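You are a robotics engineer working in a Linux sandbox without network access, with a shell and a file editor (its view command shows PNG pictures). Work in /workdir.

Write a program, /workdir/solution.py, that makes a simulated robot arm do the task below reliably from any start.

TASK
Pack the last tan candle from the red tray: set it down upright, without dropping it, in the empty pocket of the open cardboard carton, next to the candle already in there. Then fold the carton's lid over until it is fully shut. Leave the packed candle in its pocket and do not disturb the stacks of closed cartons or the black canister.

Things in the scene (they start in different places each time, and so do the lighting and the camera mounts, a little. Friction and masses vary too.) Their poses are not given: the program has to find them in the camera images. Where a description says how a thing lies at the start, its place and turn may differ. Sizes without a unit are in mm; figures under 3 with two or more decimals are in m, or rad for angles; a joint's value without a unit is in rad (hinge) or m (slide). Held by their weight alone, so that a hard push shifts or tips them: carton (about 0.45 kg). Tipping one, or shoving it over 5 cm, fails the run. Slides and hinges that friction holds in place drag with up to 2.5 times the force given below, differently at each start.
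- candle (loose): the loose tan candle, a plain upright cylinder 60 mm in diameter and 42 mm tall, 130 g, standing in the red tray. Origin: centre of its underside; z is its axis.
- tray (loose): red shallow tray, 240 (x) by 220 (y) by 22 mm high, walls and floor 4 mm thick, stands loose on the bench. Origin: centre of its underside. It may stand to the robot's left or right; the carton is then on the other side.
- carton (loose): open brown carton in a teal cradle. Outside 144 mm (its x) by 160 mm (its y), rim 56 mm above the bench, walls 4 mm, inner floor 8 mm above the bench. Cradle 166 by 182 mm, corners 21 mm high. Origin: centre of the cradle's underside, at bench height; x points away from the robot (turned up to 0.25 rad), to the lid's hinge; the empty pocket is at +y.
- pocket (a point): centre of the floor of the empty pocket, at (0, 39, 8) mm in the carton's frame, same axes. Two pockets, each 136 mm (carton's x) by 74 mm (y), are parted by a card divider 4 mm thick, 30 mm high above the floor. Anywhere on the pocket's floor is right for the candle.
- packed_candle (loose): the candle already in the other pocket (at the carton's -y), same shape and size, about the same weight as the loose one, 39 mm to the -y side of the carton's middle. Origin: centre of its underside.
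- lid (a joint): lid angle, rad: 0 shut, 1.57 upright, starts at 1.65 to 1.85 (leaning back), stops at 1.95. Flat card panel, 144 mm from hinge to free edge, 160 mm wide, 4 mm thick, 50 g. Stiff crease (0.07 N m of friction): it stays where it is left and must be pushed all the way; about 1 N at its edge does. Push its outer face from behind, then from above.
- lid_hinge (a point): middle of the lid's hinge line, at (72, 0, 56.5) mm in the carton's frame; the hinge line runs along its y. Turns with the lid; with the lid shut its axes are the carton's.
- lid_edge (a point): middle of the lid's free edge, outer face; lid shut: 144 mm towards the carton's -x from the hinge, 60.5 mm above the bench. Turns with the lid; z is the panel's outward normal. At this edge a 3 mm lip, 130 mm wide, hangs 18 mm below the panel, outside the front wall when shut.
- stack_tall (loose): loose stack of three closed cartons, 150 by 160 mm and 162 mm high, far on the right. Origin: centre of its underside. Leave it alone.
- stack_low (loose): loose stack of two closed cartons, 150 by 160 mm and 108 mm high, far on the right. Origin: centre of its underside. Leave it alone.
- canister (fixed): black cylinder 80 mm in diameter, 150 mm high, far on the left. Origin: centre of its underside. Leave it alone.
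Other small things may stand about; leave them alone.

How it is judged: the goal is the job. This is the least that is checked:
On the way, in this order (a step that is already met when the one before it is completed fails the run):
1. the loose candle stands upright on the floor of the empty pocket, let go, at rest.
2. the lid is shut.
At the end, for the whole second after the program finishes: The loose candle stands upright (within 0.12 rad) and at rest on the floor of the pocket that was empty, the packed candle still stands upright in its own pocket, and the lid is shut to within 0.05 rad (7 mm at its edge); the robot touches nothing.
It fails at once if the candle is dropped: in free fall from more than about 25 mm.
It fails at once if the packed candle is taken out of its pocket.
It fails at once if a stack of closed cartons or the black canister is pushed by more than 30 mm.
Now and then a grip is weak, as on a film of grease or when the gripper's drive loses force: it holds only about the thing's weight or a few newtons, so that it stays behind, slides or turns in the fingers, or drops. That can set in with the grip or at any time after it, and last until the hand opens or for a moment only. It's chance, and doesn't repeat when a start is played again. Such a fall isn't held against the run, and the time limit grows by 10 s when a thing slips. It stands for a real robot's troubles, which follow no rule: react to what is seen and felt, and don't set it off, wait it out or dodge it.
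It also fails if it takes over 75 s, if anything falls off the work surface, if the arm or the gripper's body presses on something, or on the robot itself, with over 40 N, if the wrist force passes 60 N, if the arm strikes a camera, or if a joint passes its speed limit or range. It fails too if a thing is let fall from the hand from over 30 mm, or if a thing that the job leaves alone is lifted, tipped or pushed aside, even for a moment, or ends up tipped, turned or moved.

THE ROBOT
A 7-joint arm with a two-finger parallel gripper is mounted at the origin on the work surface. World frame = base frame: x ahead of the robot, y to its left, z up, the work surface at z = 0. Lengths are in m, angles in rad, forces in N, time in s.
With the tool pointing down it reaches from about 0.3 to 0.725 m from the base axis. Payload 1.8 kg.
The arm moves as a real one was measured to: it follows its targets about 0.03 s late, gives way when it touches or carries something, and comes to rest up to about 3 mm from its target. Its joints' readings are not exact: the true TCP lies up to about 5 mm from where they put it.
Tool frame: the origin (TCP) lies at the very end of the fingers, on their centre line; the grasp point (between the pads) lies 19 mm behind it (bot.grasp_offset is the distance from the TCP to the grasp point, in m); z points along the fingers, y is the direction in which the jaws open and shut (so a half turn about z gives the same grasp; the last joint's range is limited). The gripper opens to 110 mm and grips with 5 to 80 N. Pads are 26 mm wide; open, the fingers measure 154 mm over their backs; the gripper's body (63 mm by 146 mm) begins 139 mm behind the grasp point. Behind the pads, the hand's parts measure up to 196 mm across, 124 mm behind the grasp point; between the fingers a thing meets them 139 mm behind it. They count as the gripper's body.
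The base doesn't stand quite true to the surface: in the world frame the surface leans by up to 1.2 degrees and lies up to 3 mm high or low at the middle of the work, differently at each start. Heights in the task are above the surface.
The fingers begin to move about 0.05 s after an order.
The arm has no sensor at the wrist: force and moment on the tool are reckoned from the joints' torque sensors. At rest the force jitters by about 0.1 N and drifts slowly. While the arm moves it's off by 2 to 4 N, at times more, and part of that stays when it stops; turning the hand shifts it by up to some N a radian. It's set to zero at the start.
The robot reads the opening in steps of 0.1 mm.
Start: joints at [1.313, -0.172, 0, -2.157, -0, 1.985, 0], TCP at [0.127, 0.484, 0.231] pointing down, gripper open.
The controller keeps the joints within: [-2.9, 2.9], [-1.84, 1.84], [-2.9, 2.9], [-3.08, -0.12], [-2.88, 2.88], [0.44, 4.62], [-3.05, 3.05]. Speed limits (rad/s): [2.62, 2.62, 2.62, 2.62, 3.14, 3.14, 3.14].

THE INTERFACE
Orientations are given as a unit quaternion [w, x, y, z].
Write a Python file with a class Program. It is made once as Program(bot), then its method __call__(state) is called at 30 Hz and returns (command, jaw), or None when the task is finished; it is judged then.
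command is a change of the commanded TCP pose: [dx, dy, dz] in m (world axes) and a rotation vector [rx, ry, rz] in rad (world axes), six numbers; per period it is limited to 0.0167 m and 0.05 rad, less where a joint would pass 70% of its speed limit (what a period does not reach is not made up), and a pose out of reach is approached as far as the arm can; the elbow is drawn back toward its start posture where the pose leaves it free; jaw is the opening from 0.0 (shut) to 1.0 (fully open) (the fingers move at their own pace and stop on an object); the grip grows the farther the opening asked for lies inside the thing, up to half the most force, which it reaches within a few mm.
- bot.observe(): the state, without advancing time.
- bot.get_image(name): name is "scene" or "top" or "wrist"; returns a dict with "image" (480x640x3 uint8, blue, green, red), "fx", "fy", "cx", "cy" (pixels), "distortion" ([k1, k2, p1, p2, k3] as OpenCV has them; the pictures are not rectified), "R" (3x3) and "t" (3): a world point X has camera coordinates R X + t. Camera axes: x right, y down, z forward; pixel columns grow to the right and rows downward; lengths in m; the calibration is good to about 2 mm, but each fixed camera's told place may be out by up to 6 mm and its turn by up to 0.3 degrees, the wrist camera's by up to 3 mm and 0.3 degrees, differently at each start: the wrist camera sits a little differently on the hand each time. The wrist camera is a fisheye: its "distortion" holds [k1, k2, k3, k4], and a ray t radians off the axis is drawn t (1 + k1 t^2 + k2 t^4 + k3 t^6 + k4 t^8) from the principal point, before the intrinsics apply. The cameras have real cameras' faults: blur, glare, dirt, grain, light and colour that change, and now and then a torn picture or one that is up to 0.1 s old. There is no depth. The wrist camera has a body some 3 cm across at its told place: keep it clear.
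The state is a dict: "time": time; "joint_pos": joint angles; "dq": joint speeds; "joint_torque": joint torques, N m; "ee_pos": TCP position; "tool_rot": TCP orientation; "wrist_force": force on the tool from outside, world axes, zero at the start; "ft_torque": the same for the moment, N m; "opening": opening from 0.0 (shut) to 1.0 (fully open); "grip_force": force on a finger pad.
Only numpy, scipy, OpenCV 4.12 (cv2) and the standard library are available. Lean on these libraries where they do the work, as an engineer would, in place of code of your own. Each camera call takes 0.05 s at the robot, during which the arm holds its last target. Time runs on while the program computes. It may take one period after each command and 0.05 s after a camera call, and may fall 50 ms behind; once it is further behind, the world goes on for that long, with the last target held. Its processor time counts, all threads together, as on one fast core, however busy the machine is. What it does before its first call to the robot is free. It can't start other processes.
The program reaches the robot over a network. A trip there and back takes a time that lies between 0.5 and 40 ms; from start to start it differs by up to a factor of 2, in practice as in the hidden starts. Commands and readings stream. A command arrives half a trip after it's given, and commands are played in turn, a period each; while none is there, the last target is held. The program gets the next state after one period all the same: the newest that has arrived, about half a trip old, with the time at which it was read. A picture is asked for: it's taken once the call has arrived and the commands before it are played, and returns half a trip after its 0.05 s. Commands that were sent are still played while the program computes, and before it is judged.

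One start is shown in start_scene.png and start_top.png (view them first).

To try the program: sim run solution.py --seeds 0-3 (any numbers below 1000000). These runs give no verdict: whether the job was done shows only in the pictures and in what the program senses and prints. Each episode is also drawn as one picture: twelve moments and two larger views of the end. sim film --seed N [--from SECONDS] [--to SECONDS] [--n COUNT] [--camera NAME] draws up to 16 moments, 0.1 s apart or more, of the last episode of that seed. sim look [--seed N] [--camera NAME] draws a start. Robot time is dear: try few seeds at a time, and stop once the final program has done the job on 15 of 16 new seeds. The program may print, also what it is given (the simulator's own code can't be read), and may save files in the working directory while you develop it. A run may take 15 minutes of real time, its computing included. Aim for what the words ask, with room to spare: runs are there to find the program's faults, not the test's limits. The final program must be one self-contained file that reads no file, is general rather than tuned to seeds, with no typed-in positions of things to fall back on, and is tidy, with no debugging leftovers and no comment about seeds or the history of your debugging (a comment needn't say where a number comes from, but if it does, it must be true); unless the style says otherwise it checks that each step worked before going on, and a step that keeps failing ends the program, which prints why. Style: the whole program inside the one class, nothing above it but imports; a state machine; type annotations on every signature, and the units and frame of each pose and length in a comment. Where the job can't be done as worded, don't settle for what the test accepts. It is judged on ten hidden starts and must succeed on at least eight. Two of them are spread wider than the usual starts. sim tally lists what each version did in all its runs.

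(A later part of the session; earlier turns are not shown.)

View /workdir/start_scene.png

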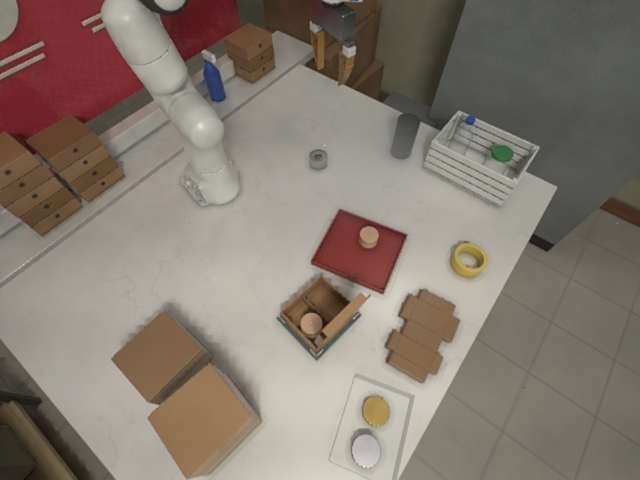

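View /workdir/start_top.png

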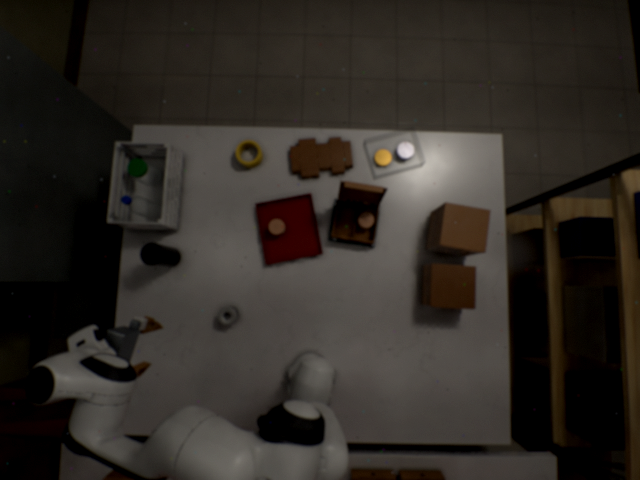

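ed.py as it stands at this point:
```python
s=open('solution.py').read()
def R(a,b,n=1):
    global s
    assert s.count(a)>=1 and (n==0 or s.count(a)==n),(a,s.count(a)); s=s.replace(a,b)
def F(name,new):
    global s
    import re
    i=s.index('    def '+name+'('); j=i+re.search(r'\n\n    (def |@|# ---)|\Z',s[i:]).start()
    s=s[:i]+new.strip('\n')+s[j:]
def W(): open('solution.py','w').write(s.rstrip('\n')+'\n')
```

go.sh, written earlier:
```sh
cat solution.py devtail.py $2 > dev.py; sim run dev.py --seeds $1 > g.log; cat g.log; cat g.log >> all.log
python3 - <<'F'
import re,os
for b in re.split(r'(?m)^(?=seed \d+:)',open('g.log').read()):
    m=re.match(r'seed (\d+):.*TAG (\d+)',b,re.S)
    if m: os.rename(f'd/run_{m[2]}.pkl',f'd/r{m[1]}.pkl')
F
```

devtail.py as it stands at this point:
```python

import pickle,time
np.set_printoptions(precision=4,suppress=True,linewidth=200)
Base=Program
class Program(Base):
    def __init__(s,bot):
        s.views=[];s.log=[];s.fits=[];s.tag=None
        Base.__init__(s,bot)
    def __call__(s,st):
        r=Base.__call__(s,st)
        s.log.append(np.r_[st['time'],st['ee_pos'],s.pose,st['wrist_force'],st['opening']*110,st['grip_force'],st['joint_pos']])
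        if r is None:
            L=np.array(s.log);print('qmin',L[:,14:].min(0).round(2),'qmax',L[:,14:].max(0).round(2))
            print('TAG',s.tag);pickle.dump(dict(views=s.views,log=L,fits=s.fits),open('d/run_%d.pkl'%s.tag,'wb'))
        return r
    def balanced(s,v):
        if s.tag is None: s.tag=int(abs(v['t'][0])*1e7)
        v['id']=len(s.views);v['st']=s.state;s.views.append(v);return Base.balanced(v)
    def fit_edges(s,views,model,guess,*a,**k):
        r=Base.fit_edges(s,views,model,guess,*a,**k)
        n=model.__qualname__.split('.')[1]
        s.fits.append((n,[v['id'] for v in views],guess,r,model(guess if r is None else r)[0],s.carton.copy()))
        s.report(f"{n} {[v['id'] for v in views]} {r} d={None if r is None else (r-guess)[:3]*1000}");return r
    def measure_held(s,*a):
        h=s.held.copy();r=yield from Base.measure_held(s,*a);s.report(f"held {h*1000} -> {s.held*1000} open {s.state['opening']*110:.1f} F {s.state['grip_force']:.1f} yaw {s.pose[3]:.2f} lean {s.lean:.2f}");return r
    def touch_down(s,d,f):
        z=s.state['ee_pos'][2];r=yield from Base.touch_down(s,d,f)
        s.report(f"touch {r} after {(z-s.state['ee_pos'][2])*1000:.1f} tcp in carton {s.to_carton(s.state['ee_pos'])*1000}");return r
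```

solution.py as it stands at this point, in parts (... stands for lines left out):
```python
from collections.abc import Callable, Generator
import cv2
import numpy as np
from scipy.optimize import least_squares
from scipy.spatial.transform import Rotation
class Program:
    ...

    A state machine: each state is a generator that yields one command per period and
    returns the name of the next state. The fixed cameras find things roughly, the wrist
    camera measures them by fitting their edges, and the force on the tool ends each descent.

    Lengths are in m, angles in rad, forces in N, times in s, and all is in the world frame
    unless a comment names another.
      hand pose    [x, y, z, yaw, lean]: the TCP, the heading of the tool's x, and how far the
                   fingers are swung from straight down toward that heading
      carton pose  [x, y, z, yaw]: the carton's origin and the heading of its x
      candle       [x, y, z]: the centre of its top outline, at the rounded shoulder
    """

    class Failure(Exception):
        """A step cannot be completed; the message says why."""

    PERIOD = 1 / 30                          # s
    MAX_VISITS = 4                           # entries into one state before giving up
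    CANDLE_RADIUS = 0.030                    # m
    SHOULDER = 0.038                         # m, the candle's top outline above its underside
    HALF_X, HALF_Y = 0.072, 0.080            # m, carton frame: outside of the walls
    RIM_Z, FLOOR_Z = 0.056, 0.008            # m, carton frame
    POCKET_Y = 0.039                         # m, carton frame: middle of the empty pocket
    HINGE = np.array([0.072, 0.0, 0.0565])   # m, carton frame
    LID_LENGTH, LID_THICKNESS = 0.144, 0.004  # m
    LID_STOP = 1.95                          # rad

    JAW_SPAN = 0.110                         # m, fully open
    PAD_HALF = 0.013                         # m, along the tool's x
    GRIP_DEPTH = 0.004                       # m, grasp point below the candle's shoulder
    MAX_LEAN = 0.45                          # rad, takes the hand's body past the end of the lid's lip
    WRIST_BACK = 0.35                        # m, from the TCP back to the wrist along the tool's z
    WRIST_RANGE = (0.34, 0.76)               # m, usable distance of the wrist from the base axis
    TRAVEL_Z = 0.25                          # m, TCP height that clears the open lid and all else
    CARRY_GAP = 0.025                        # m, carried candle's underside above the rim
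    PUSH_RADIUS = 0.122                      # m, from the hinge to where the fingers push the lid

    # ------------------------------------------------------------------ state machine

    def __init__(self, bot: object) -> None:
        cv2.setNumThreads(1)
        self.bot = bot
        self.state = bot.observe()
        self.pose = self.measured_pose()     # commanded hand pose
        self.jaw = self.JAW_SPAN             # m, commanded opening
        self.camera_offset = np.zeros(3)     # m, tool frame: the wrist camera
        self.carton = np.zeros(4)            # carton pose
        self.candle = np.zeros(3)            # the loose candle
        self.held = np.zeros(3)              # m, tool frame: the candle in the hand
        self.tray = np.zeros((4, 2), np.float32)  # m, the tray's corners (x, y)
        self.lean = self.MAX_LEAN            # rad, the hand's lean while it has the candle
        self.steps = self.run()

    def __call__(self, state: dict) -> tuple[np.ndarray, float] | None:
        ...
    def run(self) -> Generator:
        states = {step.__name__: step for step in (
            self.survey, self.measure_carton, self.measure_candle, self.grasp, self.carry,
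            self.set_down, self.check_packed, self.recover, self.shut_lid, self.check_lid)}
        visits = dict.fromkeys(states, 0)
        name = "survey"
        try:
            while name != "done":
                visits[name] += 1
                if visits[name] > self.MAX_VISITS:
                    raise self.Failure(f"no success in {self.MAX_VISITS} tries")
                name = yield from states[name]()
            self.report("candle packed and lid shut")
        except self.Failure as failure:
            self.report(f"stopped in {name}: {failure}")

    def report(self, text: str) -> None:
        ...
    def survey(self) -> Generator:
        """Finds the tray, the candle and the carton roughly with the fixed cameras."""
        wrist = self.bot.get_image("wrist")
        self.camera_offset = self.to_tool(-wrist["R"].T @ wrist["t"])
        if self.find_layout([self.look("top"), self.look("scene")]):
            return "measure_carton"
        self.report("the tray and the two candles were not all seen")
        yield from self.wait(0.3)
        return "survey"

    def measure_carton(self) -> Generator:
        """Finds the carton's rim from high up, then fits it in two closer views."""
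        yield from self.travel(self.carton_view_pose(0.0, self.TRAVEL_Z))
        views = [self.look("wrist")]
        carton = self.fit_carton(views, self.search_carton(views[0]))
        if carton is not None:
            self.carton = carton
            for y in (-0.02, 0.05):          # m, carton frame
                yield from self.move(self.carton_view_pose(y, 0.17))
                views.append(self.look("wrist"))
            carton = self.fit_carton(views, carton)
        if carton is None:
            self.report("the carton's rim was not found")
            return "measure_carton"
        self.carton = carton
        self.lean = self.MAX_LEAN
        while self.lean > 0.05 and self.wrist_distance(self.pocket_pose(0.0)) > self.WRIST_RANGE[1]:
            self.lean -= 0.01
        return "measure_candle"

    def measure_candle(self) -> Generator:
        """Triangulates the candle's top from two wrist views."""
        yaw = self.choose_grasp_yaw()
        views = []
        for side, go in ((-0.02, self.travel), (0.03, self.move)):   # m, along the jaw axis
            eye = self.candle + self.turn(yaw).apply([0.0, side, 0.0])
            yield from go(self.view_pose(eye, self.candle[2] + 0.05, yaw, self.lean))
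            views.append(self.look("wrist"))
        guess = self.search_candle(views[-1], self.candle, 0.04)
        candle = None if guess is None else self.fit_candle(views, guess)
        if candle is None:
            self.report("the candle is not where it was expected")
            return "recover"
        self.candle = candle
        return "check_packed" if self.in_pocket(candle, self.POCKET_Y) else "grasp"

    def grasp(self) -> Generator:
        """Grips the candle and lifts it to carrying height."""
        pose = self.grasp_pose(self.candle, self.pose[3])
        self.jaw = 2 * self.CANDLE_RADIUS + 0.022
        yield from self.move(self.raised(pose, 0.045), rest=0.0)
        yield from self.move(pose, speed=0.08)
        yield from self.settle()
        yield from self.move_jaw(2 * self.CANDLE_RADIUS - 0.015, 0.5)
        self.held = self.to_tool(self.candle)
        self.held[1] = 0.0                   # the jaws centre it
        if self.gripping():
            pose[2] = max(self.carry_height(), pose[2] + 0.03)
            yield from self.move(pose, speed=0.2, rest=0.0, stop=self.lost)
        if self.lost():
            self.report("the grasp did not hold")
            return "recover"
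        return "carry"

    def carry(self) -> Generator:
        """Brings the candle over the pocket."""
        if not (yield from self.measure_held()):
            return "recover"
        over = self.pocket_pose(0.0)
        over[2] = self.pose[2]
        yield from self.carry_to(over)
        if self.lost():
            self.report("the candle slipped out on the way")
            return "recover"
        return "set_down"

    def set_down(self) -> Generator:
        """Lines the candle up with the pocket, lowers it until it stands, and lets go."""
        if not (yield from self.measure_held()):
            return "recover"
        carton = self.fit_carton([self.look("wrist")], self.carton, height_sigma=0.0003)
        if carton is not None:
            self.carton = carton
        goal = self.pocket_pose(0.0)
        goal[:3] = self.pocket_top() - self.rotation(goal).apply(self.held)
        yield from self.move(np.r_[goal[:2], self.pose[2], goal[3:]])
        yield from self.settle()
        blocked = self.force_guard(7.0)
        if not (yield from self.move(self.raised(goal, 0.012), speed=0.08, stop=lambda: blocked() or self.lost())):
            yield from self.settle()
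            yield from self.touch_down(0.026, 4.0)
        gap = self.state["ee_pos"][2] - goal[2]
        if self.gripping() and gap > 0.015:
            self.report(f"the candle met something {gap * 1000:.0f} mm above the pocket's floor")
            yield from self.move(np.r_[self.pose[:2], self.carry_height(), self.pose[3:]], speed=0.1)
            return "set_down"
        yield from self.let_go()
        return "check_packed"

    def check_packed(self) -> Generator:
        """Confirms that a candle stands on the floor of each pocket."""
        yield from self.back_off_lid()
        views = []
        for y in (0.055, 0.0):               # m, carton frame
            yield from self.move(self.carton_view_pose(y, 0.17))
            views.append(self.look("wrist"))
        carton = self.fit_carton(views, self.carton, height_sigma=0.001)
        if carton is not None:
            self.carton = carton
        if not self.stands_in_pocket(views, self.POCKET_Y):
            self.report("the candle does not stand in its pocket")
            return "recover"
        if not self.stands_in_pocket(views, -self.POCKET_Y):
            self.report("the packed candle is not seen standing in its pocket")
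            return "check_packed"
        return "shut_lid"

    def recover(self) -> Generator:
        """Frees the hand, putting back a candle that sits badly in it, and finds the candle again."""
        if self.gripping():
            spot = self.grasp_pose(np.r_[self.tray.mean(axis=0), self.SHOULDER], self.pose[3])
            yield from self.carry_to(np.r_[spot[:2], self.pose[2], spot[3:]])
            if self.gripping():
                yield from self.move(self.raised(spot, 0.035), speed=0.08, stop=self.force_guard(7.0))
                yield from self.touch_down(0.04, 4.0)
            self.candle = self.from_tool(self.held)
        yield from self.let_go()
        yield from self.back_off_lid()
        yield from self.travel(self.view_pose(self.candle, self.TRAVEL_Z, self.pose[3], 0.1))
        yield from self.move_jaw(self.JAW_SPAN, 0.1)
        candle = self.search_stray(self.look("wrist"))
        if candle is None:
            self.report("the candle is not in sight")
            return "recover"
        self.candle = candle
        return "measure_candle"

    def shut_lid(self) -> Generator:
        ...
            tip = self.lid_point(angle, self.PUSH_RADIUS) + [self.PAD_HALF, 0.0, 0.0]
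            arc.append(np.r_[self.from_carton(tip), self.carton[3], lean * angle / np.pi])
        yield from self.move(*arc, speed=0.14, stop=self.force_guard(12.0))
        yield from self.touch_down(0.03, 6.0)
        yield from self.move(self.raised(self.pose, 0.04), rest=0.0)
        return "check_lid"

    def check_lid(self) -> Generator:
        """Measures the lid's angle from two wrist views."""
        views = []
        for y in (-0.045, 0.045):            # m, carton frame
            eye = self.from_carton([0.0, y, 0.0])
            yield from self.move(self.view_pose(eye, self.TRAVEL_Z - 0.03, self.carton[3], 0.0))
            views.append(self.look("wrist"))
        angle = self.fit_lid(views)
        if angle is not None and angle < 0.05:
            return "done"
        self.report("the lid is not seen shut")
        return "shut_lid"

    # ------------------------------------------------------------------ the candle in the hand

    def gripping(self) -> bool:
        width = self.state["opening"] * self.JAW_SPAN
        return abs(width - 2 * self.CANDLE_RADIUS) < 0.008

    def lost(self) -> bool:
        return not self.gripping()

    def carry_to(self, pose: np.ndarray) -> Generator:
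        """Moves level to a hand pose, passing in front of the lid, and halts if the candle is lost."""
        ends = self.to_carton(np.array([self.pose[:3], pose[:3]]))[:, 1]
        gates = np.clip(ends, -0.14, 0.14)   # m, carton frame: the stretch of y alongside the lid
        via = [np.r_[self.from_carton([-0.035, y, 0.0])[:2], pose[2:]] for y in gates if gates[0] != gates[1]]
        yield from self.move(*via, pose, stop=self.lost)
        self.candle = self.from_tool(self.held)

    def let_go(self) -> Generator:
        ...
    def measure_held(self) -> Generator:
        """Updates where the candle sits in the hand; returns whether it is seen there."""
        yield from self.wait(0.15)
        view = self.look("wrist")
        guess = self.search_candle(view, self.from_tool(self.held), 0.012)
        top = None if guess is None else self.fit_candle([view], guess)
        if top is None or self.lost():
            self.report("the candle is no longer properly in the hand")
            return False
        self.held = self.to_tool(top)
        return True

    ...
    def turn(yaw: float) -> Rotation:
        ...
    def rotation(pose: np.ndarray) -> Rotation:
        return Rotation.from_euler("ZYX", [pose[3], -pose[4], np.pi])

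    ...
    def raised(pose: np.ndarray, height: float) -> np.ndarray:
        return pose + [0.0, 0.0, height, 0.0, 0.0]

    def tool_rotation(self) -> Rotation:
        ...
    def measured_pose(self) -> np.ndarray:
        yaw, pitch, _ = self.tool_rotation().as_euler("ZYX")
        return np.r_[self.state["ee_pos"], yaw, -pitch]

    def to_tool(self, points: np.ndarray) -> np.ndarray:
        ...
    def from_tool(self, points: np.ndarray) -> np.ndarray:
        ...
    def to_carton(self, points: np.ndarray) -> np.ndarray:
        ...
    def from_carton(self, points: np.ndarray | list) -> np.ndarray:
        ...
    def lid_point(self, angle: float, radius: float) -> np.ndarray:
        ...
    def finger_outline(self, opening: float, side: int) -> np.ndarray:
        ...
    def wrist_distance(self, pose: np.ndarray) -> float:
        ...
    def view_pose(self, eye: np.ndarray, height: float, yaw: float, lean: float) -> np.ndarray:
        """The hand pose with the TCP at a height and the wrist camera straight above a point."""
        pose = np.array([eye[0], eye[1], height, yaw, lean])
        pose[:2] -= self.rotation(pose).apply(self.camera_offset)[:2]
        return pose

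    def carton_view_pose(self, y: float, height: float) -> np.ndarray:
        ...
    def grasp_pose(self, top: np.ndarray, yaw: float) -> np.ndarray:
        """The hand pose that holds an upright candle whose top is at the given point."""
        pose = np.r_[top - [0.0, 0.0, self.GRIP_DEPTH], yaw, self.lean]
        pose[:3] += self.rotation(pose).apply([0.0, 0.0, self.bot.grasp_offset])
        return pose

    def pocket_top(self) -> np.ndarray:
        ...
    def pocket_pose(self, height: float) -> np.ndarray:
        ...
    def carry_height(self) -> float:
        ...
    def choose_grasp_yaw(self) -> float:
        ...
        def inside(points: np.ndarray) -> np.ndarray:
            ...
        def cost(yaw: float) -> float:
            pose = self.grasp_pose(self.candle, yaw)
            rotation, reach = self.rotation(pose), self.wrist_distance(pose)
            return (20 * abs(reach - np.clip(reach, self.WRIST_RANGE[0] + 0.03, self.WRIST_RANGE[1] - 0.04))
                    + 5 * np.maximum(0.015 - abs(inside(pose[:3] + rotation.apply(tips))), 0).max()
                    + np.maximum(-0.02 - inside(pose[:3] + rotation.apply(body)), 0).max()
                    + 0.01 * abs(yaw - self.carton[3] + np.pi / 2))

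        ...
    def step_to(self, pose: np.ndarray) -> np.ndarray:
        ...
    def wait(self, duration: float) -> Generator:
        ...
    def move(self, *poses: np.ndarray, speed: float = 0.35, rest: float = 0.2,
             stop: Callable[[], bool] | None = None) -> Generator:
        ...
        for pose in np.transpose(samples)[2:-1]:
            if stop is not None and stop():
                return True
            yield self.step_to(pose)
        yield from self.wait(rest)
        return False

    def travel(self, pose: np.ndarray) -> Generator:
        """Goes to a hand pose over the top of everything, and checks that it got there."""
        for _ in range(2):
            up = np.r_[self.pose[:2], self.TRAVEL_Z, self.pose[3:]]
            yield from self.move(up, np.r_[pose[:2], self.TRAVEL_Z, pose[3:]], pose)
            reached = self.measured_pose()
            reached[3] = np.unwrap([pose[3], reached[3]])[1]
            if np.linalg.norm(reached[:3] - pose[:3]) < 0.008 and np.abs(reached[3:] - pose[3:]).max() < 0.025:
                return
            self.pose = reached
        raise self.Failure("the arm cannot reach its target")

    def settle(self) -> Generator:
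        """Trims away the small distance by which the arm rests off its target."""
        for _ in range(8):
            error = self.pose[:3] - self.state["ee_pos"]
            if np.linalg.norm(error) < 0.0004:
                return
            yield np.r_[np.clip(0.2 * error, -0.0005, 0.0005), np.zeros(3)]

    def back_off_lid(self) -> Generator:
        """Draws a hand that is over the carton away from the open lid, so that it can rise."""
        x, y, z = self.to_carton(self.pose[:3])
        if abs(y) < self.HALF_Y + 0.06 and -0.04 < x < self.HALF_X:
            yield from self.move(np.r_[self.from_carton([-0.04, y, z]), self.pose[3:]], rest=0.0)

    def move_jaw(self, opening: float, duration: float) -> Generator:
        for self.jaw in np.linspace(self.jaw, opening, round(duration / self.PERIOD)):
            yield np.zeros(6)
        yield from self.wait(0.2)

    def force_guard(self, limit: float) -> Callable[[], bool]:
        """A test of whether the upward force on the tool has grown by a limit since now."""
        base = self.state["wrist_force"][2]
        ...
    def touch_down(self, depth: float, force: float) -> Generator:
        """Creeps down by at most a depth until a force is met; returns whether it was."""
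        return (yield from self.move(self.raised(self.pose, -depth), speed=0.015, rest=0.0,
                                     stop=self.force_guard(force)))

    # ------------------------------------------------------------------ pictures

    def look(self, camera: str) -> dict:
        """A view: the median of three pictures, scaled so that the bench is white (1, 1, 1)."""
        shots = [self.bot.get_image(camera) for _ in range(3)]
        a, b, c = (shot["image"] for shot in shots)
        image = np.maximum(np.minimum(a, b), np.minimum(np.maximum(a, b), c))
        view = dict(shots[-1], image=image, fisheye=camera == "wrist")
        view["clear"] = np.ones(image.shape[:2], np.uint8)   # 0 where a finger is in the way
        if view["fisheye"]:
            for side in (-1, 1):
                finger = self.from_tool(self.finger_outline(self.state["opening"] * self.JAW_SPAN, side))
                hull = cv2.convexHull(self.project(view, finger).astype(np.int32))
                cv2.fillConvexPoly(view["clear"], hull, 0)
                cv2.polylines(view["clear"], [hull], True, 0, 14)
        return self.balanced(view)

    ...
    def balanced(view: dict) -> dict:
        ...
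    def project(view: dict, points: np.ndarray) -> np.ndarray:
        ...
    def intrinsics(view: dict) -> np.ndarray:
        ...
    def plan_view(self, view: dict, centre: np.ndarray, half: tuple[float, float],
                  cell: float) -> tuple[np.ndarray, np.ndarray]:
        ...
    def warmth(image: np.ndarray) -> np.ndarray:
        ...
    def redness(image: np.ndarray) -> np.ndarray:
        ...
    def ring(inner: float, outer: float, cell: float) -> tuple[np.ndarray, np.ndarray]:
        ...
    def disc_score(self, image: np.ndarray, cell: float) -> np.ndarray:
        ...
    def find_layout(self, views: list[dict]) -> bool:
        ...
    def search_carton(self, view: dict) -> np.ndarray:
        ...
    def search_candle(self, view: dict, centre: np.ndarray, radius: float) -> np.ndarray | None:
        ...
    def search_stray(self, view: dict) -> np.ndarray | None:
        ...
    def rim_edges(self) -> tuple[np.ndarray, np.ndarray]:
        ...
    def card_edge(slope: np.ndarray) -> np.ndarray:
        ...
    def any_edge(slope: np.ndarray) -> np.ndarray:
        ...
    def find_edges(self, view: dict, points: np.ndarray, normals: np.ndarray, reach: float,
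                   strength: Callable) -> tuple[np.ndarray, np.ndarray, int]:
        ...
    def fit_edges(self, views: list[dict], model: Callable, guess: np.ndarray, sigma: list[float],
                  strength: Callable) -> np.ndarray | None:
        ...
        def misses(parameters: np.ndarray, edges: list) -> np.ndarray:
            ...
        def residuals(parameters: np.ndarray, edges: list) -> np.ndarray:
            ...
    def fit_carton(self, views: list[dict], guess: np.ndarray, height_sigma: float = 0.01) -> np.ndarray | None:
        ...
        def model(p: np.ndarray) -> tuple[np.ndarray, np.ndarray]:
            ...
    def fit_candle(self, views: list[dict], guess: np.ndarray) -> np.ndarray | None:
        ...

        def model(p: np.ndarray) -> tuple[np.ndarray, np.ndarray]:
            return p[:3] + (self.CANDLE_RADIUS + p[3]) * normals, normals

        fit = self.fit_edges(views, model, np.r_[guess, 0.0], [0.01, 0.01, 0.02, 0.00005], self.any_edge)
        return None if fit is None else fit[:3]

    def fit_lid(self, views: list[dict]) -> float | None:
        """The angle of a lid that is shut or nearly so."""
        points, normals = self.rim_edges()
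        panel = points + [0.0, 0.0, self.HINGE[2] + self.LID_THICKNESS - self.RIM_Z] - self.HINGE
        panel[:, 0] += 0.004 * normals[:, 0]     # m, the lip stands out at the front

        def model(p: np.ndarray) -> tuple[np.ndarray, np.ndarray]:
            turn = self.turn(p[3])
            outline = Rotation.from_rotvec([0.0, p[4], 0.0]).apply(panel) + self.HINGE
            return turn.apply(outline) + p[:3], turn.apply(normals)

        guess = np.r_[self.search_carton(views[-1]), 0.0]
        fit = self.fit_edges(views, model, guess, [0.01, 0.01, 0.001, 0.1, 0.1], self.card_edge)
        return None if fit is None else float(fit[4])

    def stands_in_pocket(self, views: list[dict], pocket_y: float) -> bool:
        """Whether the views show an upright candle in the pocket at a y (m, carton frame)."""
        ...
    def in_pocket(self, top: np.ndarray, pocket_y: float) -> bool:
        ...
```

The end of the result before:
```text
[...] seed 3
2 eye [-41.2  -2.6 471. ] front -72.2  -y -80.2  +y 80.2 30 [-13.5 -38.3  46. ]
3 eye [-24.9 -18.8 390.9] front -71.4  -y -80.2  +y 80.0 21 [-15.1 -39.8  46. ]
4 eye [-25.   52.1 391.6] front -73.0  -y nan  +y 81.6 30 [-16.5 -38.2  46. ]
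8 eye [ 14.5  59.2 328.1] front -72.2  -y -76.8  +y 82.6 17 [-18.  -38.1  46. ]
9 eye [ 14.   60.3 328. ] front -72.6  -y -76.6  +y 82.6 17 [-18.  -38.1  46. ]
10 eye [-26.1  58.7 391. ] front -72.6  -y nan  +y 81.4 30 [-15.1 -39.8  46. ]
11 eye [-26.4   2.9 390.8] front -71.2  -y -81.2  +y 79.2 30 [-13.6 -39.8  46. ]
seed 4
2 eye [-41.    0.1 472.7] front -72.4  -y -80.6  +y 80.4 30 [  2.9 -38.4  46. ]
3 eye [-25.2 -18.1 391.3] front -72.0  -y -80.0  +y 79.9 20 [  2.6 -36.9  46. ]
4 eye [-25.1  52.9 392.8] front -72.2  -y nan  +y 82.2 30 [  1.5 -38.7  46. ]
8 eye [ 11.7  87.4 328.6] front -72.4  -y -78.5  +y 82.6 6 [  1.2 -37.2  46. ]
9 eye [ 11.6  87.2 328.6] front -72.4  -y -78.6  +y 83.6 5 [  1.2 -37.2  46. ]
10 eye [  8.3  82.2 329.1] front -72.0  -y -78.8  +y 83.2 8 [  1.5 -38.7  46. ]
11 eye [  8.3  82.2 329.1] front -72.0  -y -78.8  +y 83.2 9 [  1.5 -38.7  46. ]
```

```bash
cd /workdir; cat > an2.py <<'E'
import pickle,numpy as np,sys,cv2
from solution import Program as P
rows=[]
for s in sys.argv[1:]:
    o=pickle.load(open(f'd/r{s}.pkl','rb'));p=P.__new__(P);p.carton=o['fits'][1][3][:4];r=[]
    for i in (3,4,9,10,11):
        v=p.balanced(o['views'][i]);X,Y=np.meshgrid(np.arange(-.085,.025,.0003),np.arange(-.096,.102,.0003))
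        uv=p.project(v,p.from_carton(np.c_[X.ravel(),Y.ravel(),0*X.ravel()+.056])).reshape(*X.shape,2).astype('f4')
        w=np.clip(cv2.remap(v['image'],uv,None,2)*220,0,255).astype('u1')
        for y in(-.08,-.076,.076,.08): w[round((y+.096)/.0003),::6]=(0,255,0)
        w[::6,round(.013/.0003)]=(0,255,0);r.append(w)
    rows.append(np.hstack(r))
cv2.imwrite('m.png',np.vstack(rows))
E
python3 an2.py 1 2
```

View /workdir/m.png

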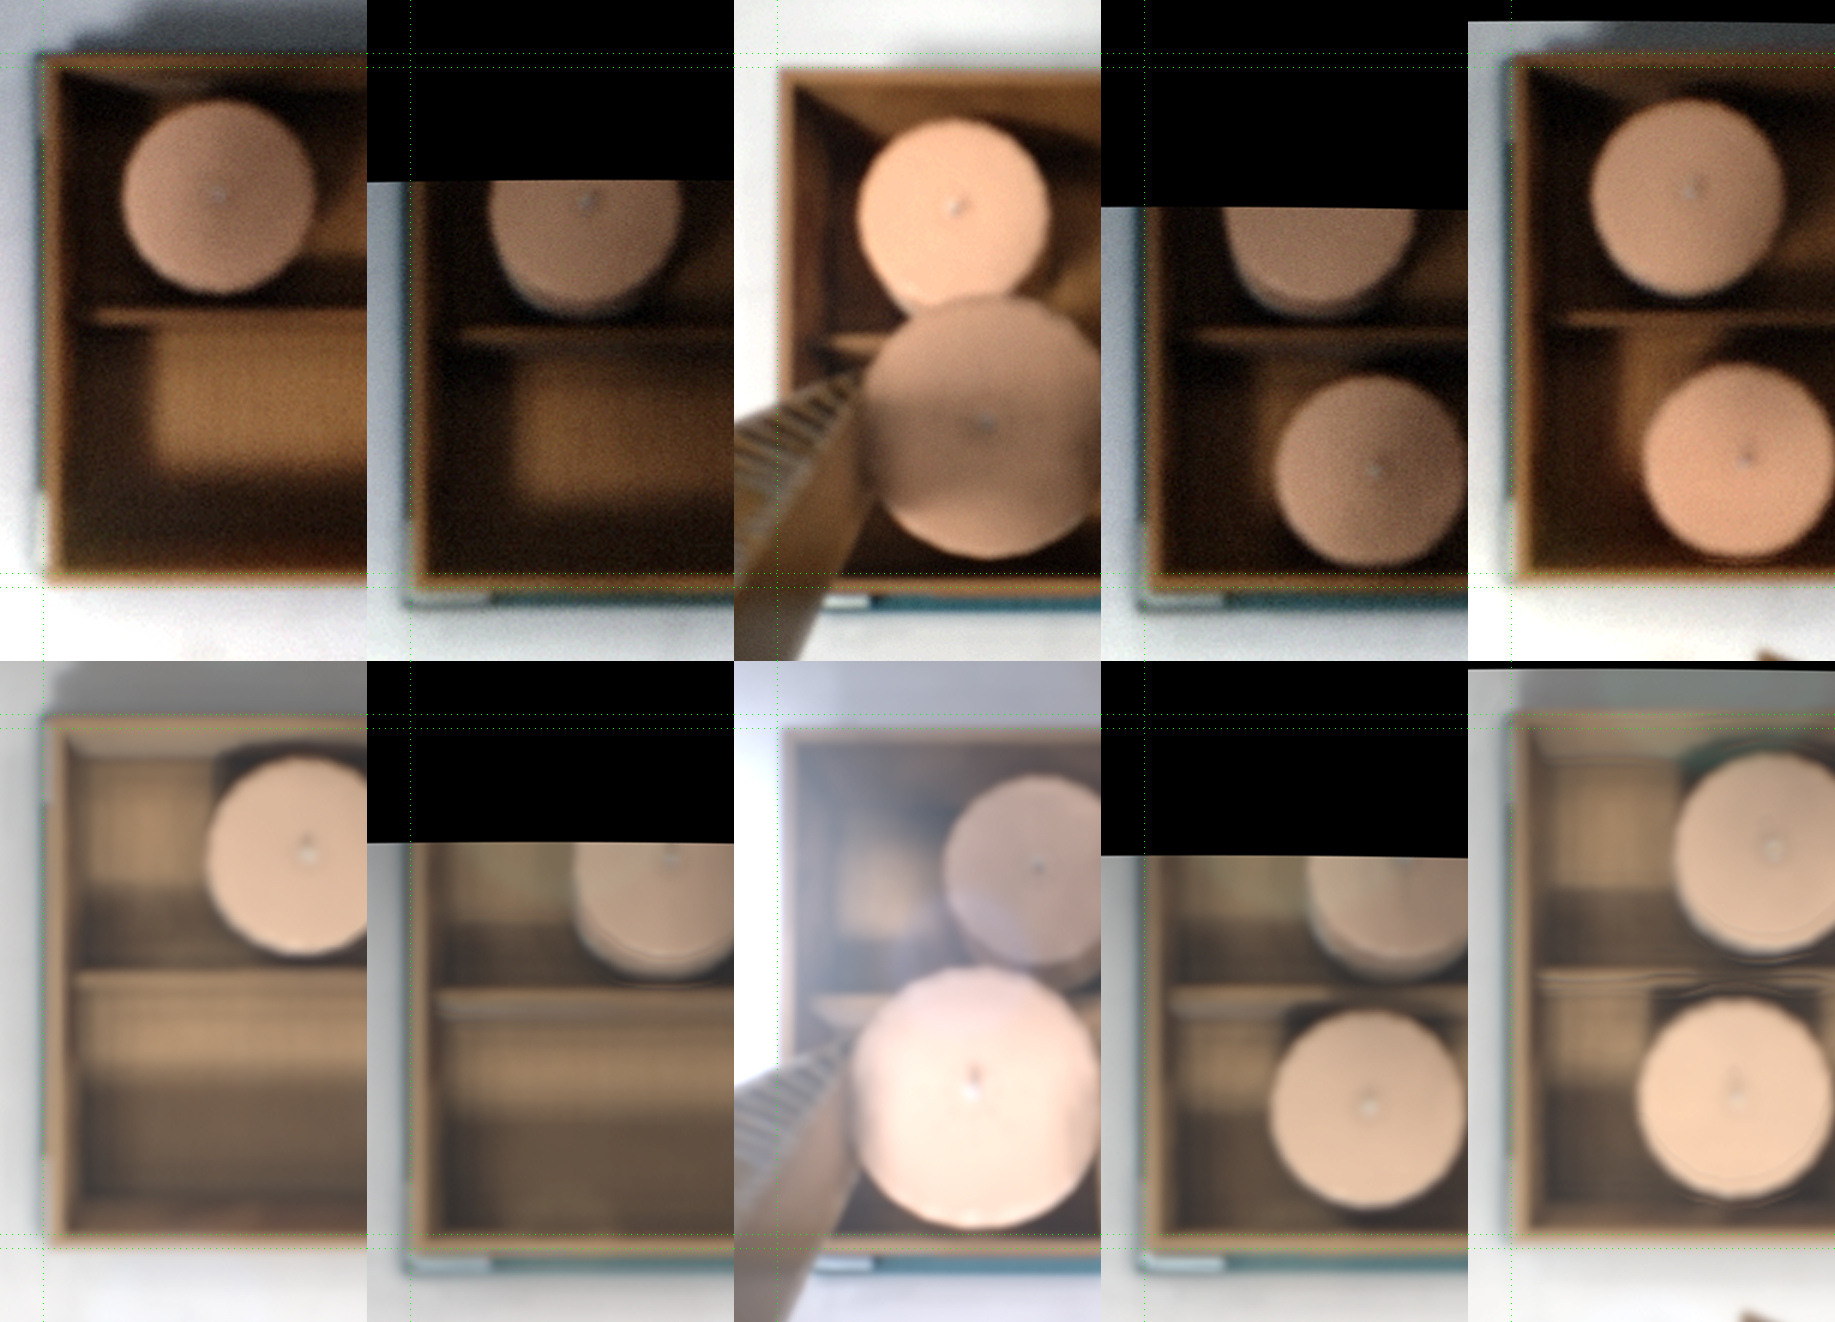

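```bash
cd /workdir; python3 - <<'E'
from ed import *
import ed
R('''      hand pose    [x, y, z, yaw, lean]: the TCP, the heading of the tool's x, and how far the
                   fingers are swung from straight down toward that heading
''','''      hand pose    [x, y, z, yaw, lean, roll]: the TCP, the heading of the tool's x, and how far
                   the fingers are swung from straight down toward that heading and to its left
''')
R("    LID_STOP = 1.95                          # rad\n","""    LID_STOP = 1.95                          # rad, as far as the lid opens
    LID_START = 1.63                         # rad, the lid starts open by more than this
""")
R("    PUSH_RADIUS = 0.122                      # m, from the hinge to where the fingers push the lid\n",
"""    BRACE_RADIUS = 0.045                     # m, from the hinge to where a fingertip braces the lid
    PUSH_RADII = (0.131, 0.118)              # m, from the hinge to the pushing fingertip, first and last
""")
R("WRIST_RANGE = (0.34, 0.76) ","WRIST_RANGE = (0.28, 0.76) ")
R("self.WRIST_RANGE[0] + 0.03","self.WRIST_RANGE[0] + 0.09")
R("self.recover, self.shut_lid, self.check_lid)}","self.recover, self.fold_lid, self.press_lid,\n            self.check_lid, self.get_behind_lid)}")
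R("        self.camera_offset = np.zeros(3)     # m, tool frame: the wrist camera\n","        self.camera_offset = np.zeros(3)     # m, tool frame: the wrist camera's place\n        self.camera_axes = np.eye(3)         # tool frame: the wrist camera's axes, as columns\n")
R('''wrist["t"])
''','''wrist["t"])
        self.camera_axes = self.tool_rotation().inv().as_matrix() @ wrist["R"].T
''')
F("measure_carton",'''
    def measure_carton(self) -> Generator:
        """Finds the carton's rim from high up, then measures it from closer."""
        for height, go in ((self.TRAVEL_Z, self.travel), (self.VIEW_Z, self.move)):
            yield from go(self.carton_view_pose(height))
            view = yield from self.look("wrist")
            carton = self.fit_carton(view, self.search_carton(view), 0.01)
            if carton is None:
                self.report("the carton's rim was not found")
                return "measure_carton"
            self.carton = carton
        while self.lean > 0.05 and self.wrist_distance(self.pocket_pose(0.0)) > self.WRIST_RANGE[1]:
            self.lean -= 0.01
        return "measure_candle"
''')
R("    CARRY_GAP =","    VIEW_Z = 0.18                            # m, TCP height for a close view of the carton\n    CARRY_GAP =")
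R('''        if self.find_layout([self.look("top"), self.look("scene")]):''','''        if self.find_layout([(yield from self.look("top")), (yield from self.look("scene"))]):''')
F("measure_candle",'''
    def measure_candle(self) -> Generator:
        """Measures the candle from straight above, with the hand turned as it will grip."""
        yaw = self.choose_grasp_yaw()
        eye = self.candle + self.turn(yaw).apply([0.0, 0.01, 0.0])   # keeps the fingers out of the way
        yield from self.travel(self.view_pose(eye, self.candle[2] + 0.04, yaw, self.lean))
        candle = self.find_candle((yield from self.look("wrist")), self.candle, 0.04)
        if candle is None:
            self.report("the candle is not where it was expected")
            return "recover"
        self.candle = candle
        return "check_packed" if self.in_pocket(candle, self.POCKET_Y) else "grasp"
''')
F("carry",'''
    def carry(self) -> Generator:
        """Brings the candle over the pocket."""
        over = self.pocket_pose(0.0)
        over[2] = self.pose[2]
        yield from self.carry_to(over)
        if self.lost():
            self.report("the candle slipped out on the way")
            return "recover"
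        return "set_down"
''')
R('''        if self.lost():
            self.report("the grasp did not hold")''','''        if self.lost() or not self.measure_held((yield from self.look("wrist"))):
            self.report("the grasp did not hold")''')
R('''        if not (yield from self.measure_held()):
            return "recover"
        carton = self.fit_carton([self.look("wrist")], self.carton, height_sigma=0.0003)
        if carton is not None:
            self.carton = carton
''','''        view = yield from self.look("wrist")     # one view of both, so that the arm's errors cancel
        if not self.measure_held(view):
            self.report("the candle has slipped in the hand")
            return "recover"
        self.update_carton(view, self.carton)
''')
F("check_packed",'''
    def check_packed(self) -> Generator:
        """Confirms that a candle stands on the floor of each pocket."""
        yield from self.back_off_lid()
        yield from self.move(self.carton_view_pose(self.VIEW_Z, y=0.0))
        view = yield from self.look("wrist")
        self.update_carton(view, self.search_carton(view))
        if not self.stands_in_pocket(view, self.POCKET_Y):
            self.report("the candle does not stand in its pocket")
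            return "recover"
        if not self.stands_in_pocket(view, -self.POCKET_Y):
            self.report("the packed candle is not seen standing in its pocket")
            return "check_packed"
        return "fold_lid"
''')
R('candle = self.search_stray(self.look("wrist"))','candle = self.search_stray((yield from self.look("wrist")))')
F("shut_lid",'''
    def fold_lid(self) -> Generator:
        """Folds the lid past upright between the fingers.

        The crease can be stiffer than the carton's hold on the bench, so a plain push may drag the
        carton. The hand straddles the lid, tilted toward the robot, and closes: the far finger
        pushes the lid's edge while the near fingertip braces its inner face close to the hinge.
        """
        roll = 0.45                          # rad
        top = self.lid_point(1.3, self.LID_LENGTH)
        while roll > 0.25 and self.wrist_distance(self.fingertip_pose(top, 0.025, roll)) < self.WRIST_RANGE[0]:
            roll -= 0.01
        across = np.array([np.cos(roll), 0.0, np.sin(roll)])     # carton frame: the jaw axis
        back = np.array([-np.sin(roll), 0.0, np.cos(roll)])      # carton frame: up the fingers
        folded = np.pi / 2 - roll + 0.2      # rad, leaves room for the lip between the fingers

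        def brace(angle: float) -> np.ndarray:
            return self.lid_point(angle, self.BRACE_RADIUS, -self.LID_THICKNESS - 0.004)

        self.jaw = self.JAW_SPAN
        yield from self.travel(self.fingertip_pose(brace(self.LID_START) + 0.125 * back, -self.jaw / 2, roll))
        astride = self.fingertip_pose(brace(self.LID_START), -self.jaw / 2, roll)
        if (yield from self.move(astride, speed=0.12, stop=self.force_guard(8.0))):
            self.report("the fingers met something on the way down over the lid")
            return "fold_lid"
        angles = (self.LID_START, folded)
        gaps = [(self.lid_point(angle, self.LID_LENGTH) - brace(angle)) @ across for angle in angles]
        poses = [self.fingertip_pose(brace(angle), -gap / 2, roll) for angle, gap in zip(angles, gaps)]
        if (yield from self.move(*poses, openings=gaps, speed=0.04, stop=lambda: self.state["grip_force"] > 15.0)):
            self.report("the lid jammed between the fingers")
        gap = 0.048                          # m, lets the lip pass the near fingertip
        out = self.fingertip_pose(self.lid_point(folded, self.PUSH_RADII[0], 0.008), gap / 2, roll)
        yield from self.move(self.pose + np.r_[self.turn(self.carton[3]).apply(-0.004 * across), 0, 0, 0],
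                             openings=[gap], rest=0.0)
        yield from self.move(out, speed=0.15)
        return "press_lid"

    def press_lid(self) -> Generator:
        """Takes the far fingertip round the hinge on the lid's outer face, and presses the lid home."""
        roll, half_gap = self.pose[5], self.jaw / 2
        tip = self.to_carton(self.pose[:3] + self.rotation(self.pose).apply([0.0, -half_gap, 0.0])) - self.HINGE
        first = np.arctan2(tip[2], -tip[0]) - 0.05
        arc = [self.fingertip_pose(self.lid_point(angle, radius), half_gap, np.interp(angle, [0.7, first], [0, roll]))
               for angle, radius in zip(np.linspace(first, 0.12, 20), np.linspace(*self.PUSH_RADII, 20))]
        felt = False
        if not (yield from self.move(*arc, speed=0.16, stop=self.force_guard(12.0))):
            felt = yield from self.touch_down(0.026, 6.0)
        height = self.to_carton(self.state["ee_pos"])[2] - self.lid_point(0.0, 0.0)[2]
        yield from self.move(self.raised(self.pose, 0.04), speed=0.2, rest=0.0)
        if felt and abs(height) < 0.006:
            return "check_lid"
        self.report("the lid was not felt to come down on the rim")
        return "get_behind_lid"
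''')
F("check_lid",'''
    def check_lid(self) -> Generator:
        """Confirms from above that the lid lies flat on the carton."""
        yield from self.move(self.carton_view_pose(self.VIEW_Z))
        angle = self.fit_lid((yield from self.look("wrist")))
        if angle is not None and angle < 0.05:
            return "done"
        self.report("the lid is not seen shut")
        return "get_behind_lid"

    def get_behind_lid(self) -> Generator:
        """Puts the shut fingers behind wherever the lid may stand, for another sweep."""
        yield from self.move(np.r_[self.pose[:2], self.TRAVEL_Z, self.pose[3:]], rest=0.0)
        self.jaw = 0.0
        yield from self.travel(self.fingertip_pose(self.lid_point(self.LID_STOP, self.PUSH_RADII[0]), 0.0, 0.2))
        return "press_lid"
''')
F("measure_held",'''
    def measure_held(self, view: dict) -> bool:
        """Updates where the candle sits in the hand; returns whether it is seen upright there."""
        top = self.find_candle(view, self.from_tool(self.held), 0.012)
        if top is None or self.lost():
            return False
        self.held = self.camera_offset + self.camera_axes @ (view["R"] @ top + view["t"])
        return True
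''')
R('''        yield from self.move(*via, pose, stop=self.lost)
''','''        if not (yield from self.move(*via, pose, stop=self.lost)):
            yield from self.arrive()
''')
R("[pose[3], -pose[4], np.pi]","[pose[3], -pose[4], np.pi + pose[5]]")
R("[0.0, 0.0, height, 0.0, 0.0]","[0.0, 0.0, height, 0.0, 0.0, 0.0]")
R('''yaw, pitch, _ = self''','''yaw, pitch, roll = self''')
R('yaw, -pitch]','yaw, -pitch, roll % (2 * np.pi) - np.pi]')
R("height, yaw, lean])","height, yaw, lean, 0.0])")
R("yaw, self.lean]","yaw, self.lean, 0.0]")
F("lid_point",'''
    def lid_point(self, angle: float, radius: float, standoff: float = 0.0) -> np.ndarray:
        """The point at a radius from the hinge and a standoff from the lid's outer face (m, carton frame)."""
        along = np.array([-np.cos(angle), 0.0, np.sin(angle)])
        normal = np.array([np.sin(angle), 0.0, np.cos(angle)])
        return self.HINGE + radius * along + (self.LID_THICKNESS + standoff) * normal
''')
F("carton_view_pose",'''
    def carton_view_pose(self, height: float, y: float = -0.012) -> np.ndarray:
        """The hand pose that looks into the carton at a y of its frame, with the fingers clear of the lid."""
        return self.view_pose(self.from_carton([-0.025, y, 0.0]), height, self.carton[3] - np.pi / 2, 0.0)

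    def fingertip_pose(self, tip: np.ndarray, offset: float, roll: float) -> np.ndarray:
        """The hand pose, jaws along the carton's x, that puts a fingertip at a point (m, carton frame).

        offset is that fingertip's distance from the TCP, positive away from the robot.
        """
        tcp = tip - offset * np.array([np.cos(roll), 0.0, np.sin(roll)])
        return np.r_[self.from_carton(tcp), self.carton[3] - np.pi / 2, 0.0, roll]
''')
F("move",'''
    def move(self, *poses: np.ndarray, openings: list[float] | None = None, speed: float = 0.35,
             rest: float = 0.2, stop: Callable[[], bool] | None = None) -> Generator:
        """Moves smoothly through hand poses at up to a speed (m/s); returns whether stop() cut it short."""
        path = np.c_[[self.pose, *poses], [self.jaw, *(openings or [self.jaw] * len(poses))]]
        legs = np.diff(path, axis=0)
        spin_speed = 0.85 if path[:, 4].max() > 0.2 else 1.2   # rad/s: a leaning hand works the wrist harder
        times = np.maximum(np.linalg.norm(legs[:, :3], axis=1) / speed,
                           np.linalg.norm(legs[:, 3:6], axis=1) / spin_speed)
        times = np.r_[0.0, np.cumsum(times + 1e-6)]
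        window = np.hanning(14)
        ticks = np.arange(1 - len(window), np.ceil(times[-1] / self.PERIOD) + len(window)) * self.PERIOD
        samples = [np.convolve(np.interp(ticks, times, axis), window / window.sum(), "valid") for axis in path.T]
        for sample in np.transpose(samples)[2:-1]:
            if stop is not None and stop():
                return True
            self.jaw = min(sample[6], self.JAW_SPAN)
            yield self.step_to(sample[:6])
        yield from self.wait(rest)
        return False
''')
F("travel",'''
    def travel(self, pose: np.ndarray) -> Generator:
        """Goes to a hand pose over the top of everything."""
        up = np.r_[self.pose[:2], self.TRAVEL_Z, self.pose[3:]]
        yield from self.move(up, np.r_[pose[:2], self.TRAVEL_Z, pose[3:]], pose)
        yield from self.arrive()

    def arrive(self) -> Generator:
        """Checks that the hand is at its commanded pose, and makes up what the controller left out."""
        goal = self.pose
        for _ in range(3):
            reached = self.measured_pose()
            reached[3] = np.unwrap([goal[3], reached[3]])[1]
            if np.linalg.norm(reached[:3] - goal[:3]) < 0.005 and np.abs(reached[3:] - goal[3:]).max() < 0.02:
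                return
            yield from self.come_to_rest()
            self.pose = np.r_[self.state["ee_pos"], reached[3:]]
            yield from self.move(goal, speed=0.1)
        raise self.Failure("the arm cannot reach its target")

    def come_to_rest(self) -> Generator:
        """Waits, for at most 0.7 s, until the joints have been still for a few periods."""
        still = 0
        for _ in range(21):
            still = still + 1 if np.abs(self.state["dq"]).max() < 0.02 else 0   # rad/s
            if still == 3:
                return
            yield np.zeros(6)
''')
R('''    def look(self, camera: str) -> dict:
        """A view: the median of three pictures, scaled so that the bench is white (1, 1, 1)."""
        shots = [self.bot.get_image(camera) for _ in range(3)]
''','''    def look(self, camera: str) -> Generator:
        """Returns a view: the median of three pictures, scaled so that the bench is white (1, 1, 1)."""
        yield from self.come_to_rest()
        shots = [self.bot.get_image(camera) for _ in range(3)]
        self.state = self.bot.observe()
''')
R("dict(shots[-1],","dict(shots[1],")
F("fit_edges",'''
    def fit_edges(self, view: dict, model: Callable, guess: np.ndarray, sigma: list[float],
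                  strength: Callable) -> np.ndarray | None:
        """The parameters that put a model's outline on a view's edges, or None if too little of it fits.

        model(parameters) gives world points and level outward normals; sigma says how far
        each parameter is expected to be from its guess.
        """
        noise = 0.0005                       # m, of one edge point
        eye = -view["R"].T @ view["t"]

        def misses(parameters: np.ndarray) -> np.ndarray:
            points, normals = (part[index] for part in model(parameters))
            hits = eye + (seen - eye) * ((points[:, 2] - eye[2]) / (seen[:, 2] - eye[2]))[:, None]
            return ((hits - points) * normals).sum(axis=1) / noise

        def residuals(parameters: np.ndarray) -> np.ndarray:
            miss = misses(parameters)
            return np.r_[np.sign(miss) * np.sqrt(np.log1p(miss ** 2)), (parameters - guess) / sigma]

        fit = guess
        for reach in (0.006, 0.004, 0.0025):     # m
            index, seen, in_sight = self.find_edges(view, *model(fit), reach, strength)
            fit = least_squares(residuals, fit, x_scale=sigma, ftol=1e-4, max_nfev=20).x
        matched = np.count_nonzero(np.abs(misses(fit)) < 2.5)
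        return fit if matched >= max(20, 0.55 * in_sight) else None
''')
F("fit_carton",'''
    def fit_carton(self, view: dict, guess: np.ndarray, height_sigma: float) -> np.ndarray | None:
        """The carton pose that matches its rim; the rim's apparent width gives the height."""
        points, normals = self.rim_edges()

        def model(pose: np.ndarray) -> tuple[np.ndarray, np.ndarray]:
            turn = self.turn(pose[3])
            return turn.apply(points) + pose[:3], turn.apply(normals)

        return self.fit_edges(view, model, guess, [0.01, 0.01, height_sigma, 0.1], self.card_edge)

    def update_carton(self, view: dict, guess: np.ndarray) -> None:
        """Refreshes the measured carton pose, which stands if this view shows too little of the rim."""
        carton = self.fit_carton(view, guess, 0.001)
        if carton is not None:
            self.carton = carton
''')
F("search_candle","@@")
R("@@\n\n","")
F("fit_candle",'''
    def find_candle(self, view: dict, centre: np.ndarray, radius: float) -> np.ndarray | None:
        """The top of the upright candle within a radius of a point; its apparent size gives the height."""
        cell = 0.0015                        # m
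        image, grid = self.plan_view(view, centre, (radius + 0.04, radius + 0.04), cell)
        near = np.linalg.norm(grid - centre, axis=-1) <= radius
        guess = grid[near][self.disc_score(image, cell)[near].argmax()]
        bearings = np.linspace(0, 2 * np.pi, 90, endpoint=False)
        normals = np.c_[np.cos(bearings), np.sin(bearings), np.zeros_like(bearings)]

        def model(top: np.ndarray) -> tuple[np.ndarray, np.ndarray]:
            return top + self.CANDLE_RADIUS * normals, normals

        return self.fit_edges(view, model, guess, [0.01, 0.01, 0.02], self.any_edge)
''')
R("def fit_lid(self, views: list[dict])","def fit_lid(self, view: dict)")
R("self.search_carton(views[-1])","self.search_carton(view)")
R("self.fit_edges(views, model, guess, [0.01, 0.01, 0.001","self.fit_edges(view, model, guess, [0.01, 0.01, 0.001")
F("stands_in_pocket",'''
    def stands_in_pocket(self, view: dict, pocket_y: float) -> bool:
        """Whether a view shows an upright candle in the pocket at a y (m, carton frame)."""
        top = self.find_candle(view, self.from_carton([0.0, pocket_y, self.FLOOR_Z + self.SHOULDER]), 0.04)
        return top is not None and self.in_pocket(top, pocket_y)
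''')
W()
t=open('devtail.py').read()
t=t.replace("s,views,model","s,view,model").replace("[v['id'] for v in views]","[view['id']]").replace("r=yield from Base.measure_held","r=Base.measure_held")
t=t.replace("""*1000}");return r
    def measure_held""","""*1000} "+(str(s.to_carton(r)*1000) if n=='find_candle' and r is not None else ''));return r
    def measure_held""")
open('devtail.py','w').write(t)
E
bash go.sh 3-4
```

```text
seed 3: ran (37.64 s, 0.37 s of it while the program computed)
  peaks (forces smoothed over 0.04 s; joint_speed as a share of its limit): {'wrist_N': 8.5, 'joint_speed': 0.61}
  printed:
    [  4.7 s] fit_carton [2] [0.5106 0.1378 0.0017 0.0456] d=[ 2.5814 -0.1837  1.7096] 
    [  6.5 s] fit_carton [3] [0.5106 0.1377 0.0003 0.0481] d=[ 2.0137 -0.1236 -1.4108] 
    [ 10.3 s] find_candle [4] [ 0.4367 -0.2955  0.0381] d=[-0.3269  0.0387 -7.8832] [ -94.6591 -429.0997   37.818 ]
    [ 14.6 s] find_candle [5] [ 0.4366 -0.2954  0.1192] d=[-1.2993 -0.9813  0.9741] [ -94.7411 -429.064   118.8646]
    [ 14.6 s] held [  1.3239   0.     -22.1358] -> [  1.2816  -0.1799 -23.2389] open 57.0 F 39.9 yaw -1.60 lean 0.45
    [ 17.6 s] find_candle [6] [0.5051 0.1763 0.1197] d=[0.1945 0.295  0.7025] [ -3.5985  38.8626 119.447 ]
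    [ 17.6 s] held [  1.2816  -0.1799 -23.2389] -> [  1.3877  -0.3883 -24.0849] open 57.0 F 39.9 yaw -1.52 lean 0.45
    [ 17.6 s] fit_carton [6] [ 0.5099  0.1403 -0.0014  0.0446] d=[-0.7418  2.5584 -1.677 ] 
    [ 21.0 s] touch True after 9.8 tcp in carton [-5.4916 29.7282 26.4313]
    [ 24.9 s] fit_carton [7] [ 0.5102  0.1379 -0.0002  0.0482] d=[ 2.3906 -0.3731  1.1501] 
    [ 24.9 s] find_candle [7] [0.5052 0.1778 0.0508] d=[-0.1525 -0.5773  4.9928] [-3.1043 40.0735 50.9928]
    [ 24.9 s] find_candle [7] [0.4975 0.0984 0.0495] d=[0.3664 0.9799 3.725 ] [-14.6416 -38.8142  49.725 ]
    [ 34.5 s] touch True after 16.2 tcp in carton [-69.1439  -0.0091  58.9006]
    [ 36.3 s] fit_lid [8] [ 0.5006  0.1365  0.0003  0.047  -0.0181] d=[6.3679 0.6386 0.542 ] 
    [ 36.3 s] candle packed and lid shut
    qmin [ 0.   -0.37 -0.36 -0.31 -2.6  -0.88  1.9  -0.  ] qmax [39.96  1.31  0.38  0.35 -2.    0.    2.95  2.37]
    TAG 283808
seed 4: ran (40.67 s, 0.3 s of it while the program computed)
  peaks (forces smoothed over 0.04 s; joint_speed as a share of its limit): {'wrist_N': 9.28, 'joint_speed': 0.7}
  printed:
    [  4.6 s] fit_carton [2] [ 0.497  -0.2716  0.0017 -0.207 ] d=[-0.9745  0.4029  1.6998] 
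    [  6.4 s] fit_carton [3] [ 0.497  -0.271  -0.0001 -0.2053] d=[-0.0661  0.578  -1.818 ] 
    [ 12.2 s] find_candle [4] [0.6231 0.2385 0.0411] d=[ 0.0816 -0.0308 -4.9006] [ 19.6133 524.5002  41.2176]
    [ 15.9 s] find_candle [5] [0.6218 0.2377 0.1187] d=[-0.5784  0.9911  1.408 ] [ 18.4707 523.4838 118.7813]
    [ 15.9 s] held [  1.3914   0.     -21.9597] -> [  1.5729  -0.3909 -23.5252] open 57.0 F 40.0 yaw 1.17 lean 0.45
    [ 20.8 s] find_candle [6] [ 0.5011 -0.229   0.12  ] d=[0.8026 0.3788 0.7906] [ -4.4829  41.9417 120.1482]
    [ 20.8 s] held [  1.5729  -0.3909 -23.5252] -> [  1.7924   0.39   -24.2982] open 57.0 F 40.0 yaw -1.78 lean 0.45
    [ 20.8 s] fit_carton [6] [ 0.4974 -0.2687  0.0011 -0.1992] d=[0.4859 2.27   1.2637] 
    [ 24.2 s] touch True after 10.8 tcp in carton [-5.021  29.9583 25.0986]
    [ 28.2 s] fit_carton [7] [ 0.497  -0.2708 -0.0001 -0.2061] d=[-0.4354 -0.0741 -1.2113] 
    [ 28.2 s] find_candle [7] [ 0.5014 -0.2316  0.05  ] d=[-0.6318 -0.4041  4.0577] [-3.7792 39.3297 50.0577]
    [ 28.2 s] find_candle [7] [ 0.4912 -0.3085  0.0472] d=[0.705  0.488  1.2863] [  2.0585 -38.0712  47.2863]
    [ 37.5 s] touch True after 12.0 tcp in carton [-67.7924  -0.403   63.7095]
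    [ 39.3 s] fit_lid [8] [ 0.4981 -0.2711 -0.0025 -0.2066 -0.0075] d=[ 5.0989 -0.2857 -2.48  ] 
    [ 39.3 s] candle packed and lid shut
    qmin [ 0.   -0.57 -0.8  -0.38 -2.61 -0.75  1.82 -1.49] qmax [40.02  1.31  0.43  0.2  -1.92  0.68  3.01  2.1 ]
    TAG 292034
seed 3 drawn, picture: /workdir/pics/film_25_3.png
seed 4 drawn, picture: /workdir/pics/film_25_4.png
2 run
```

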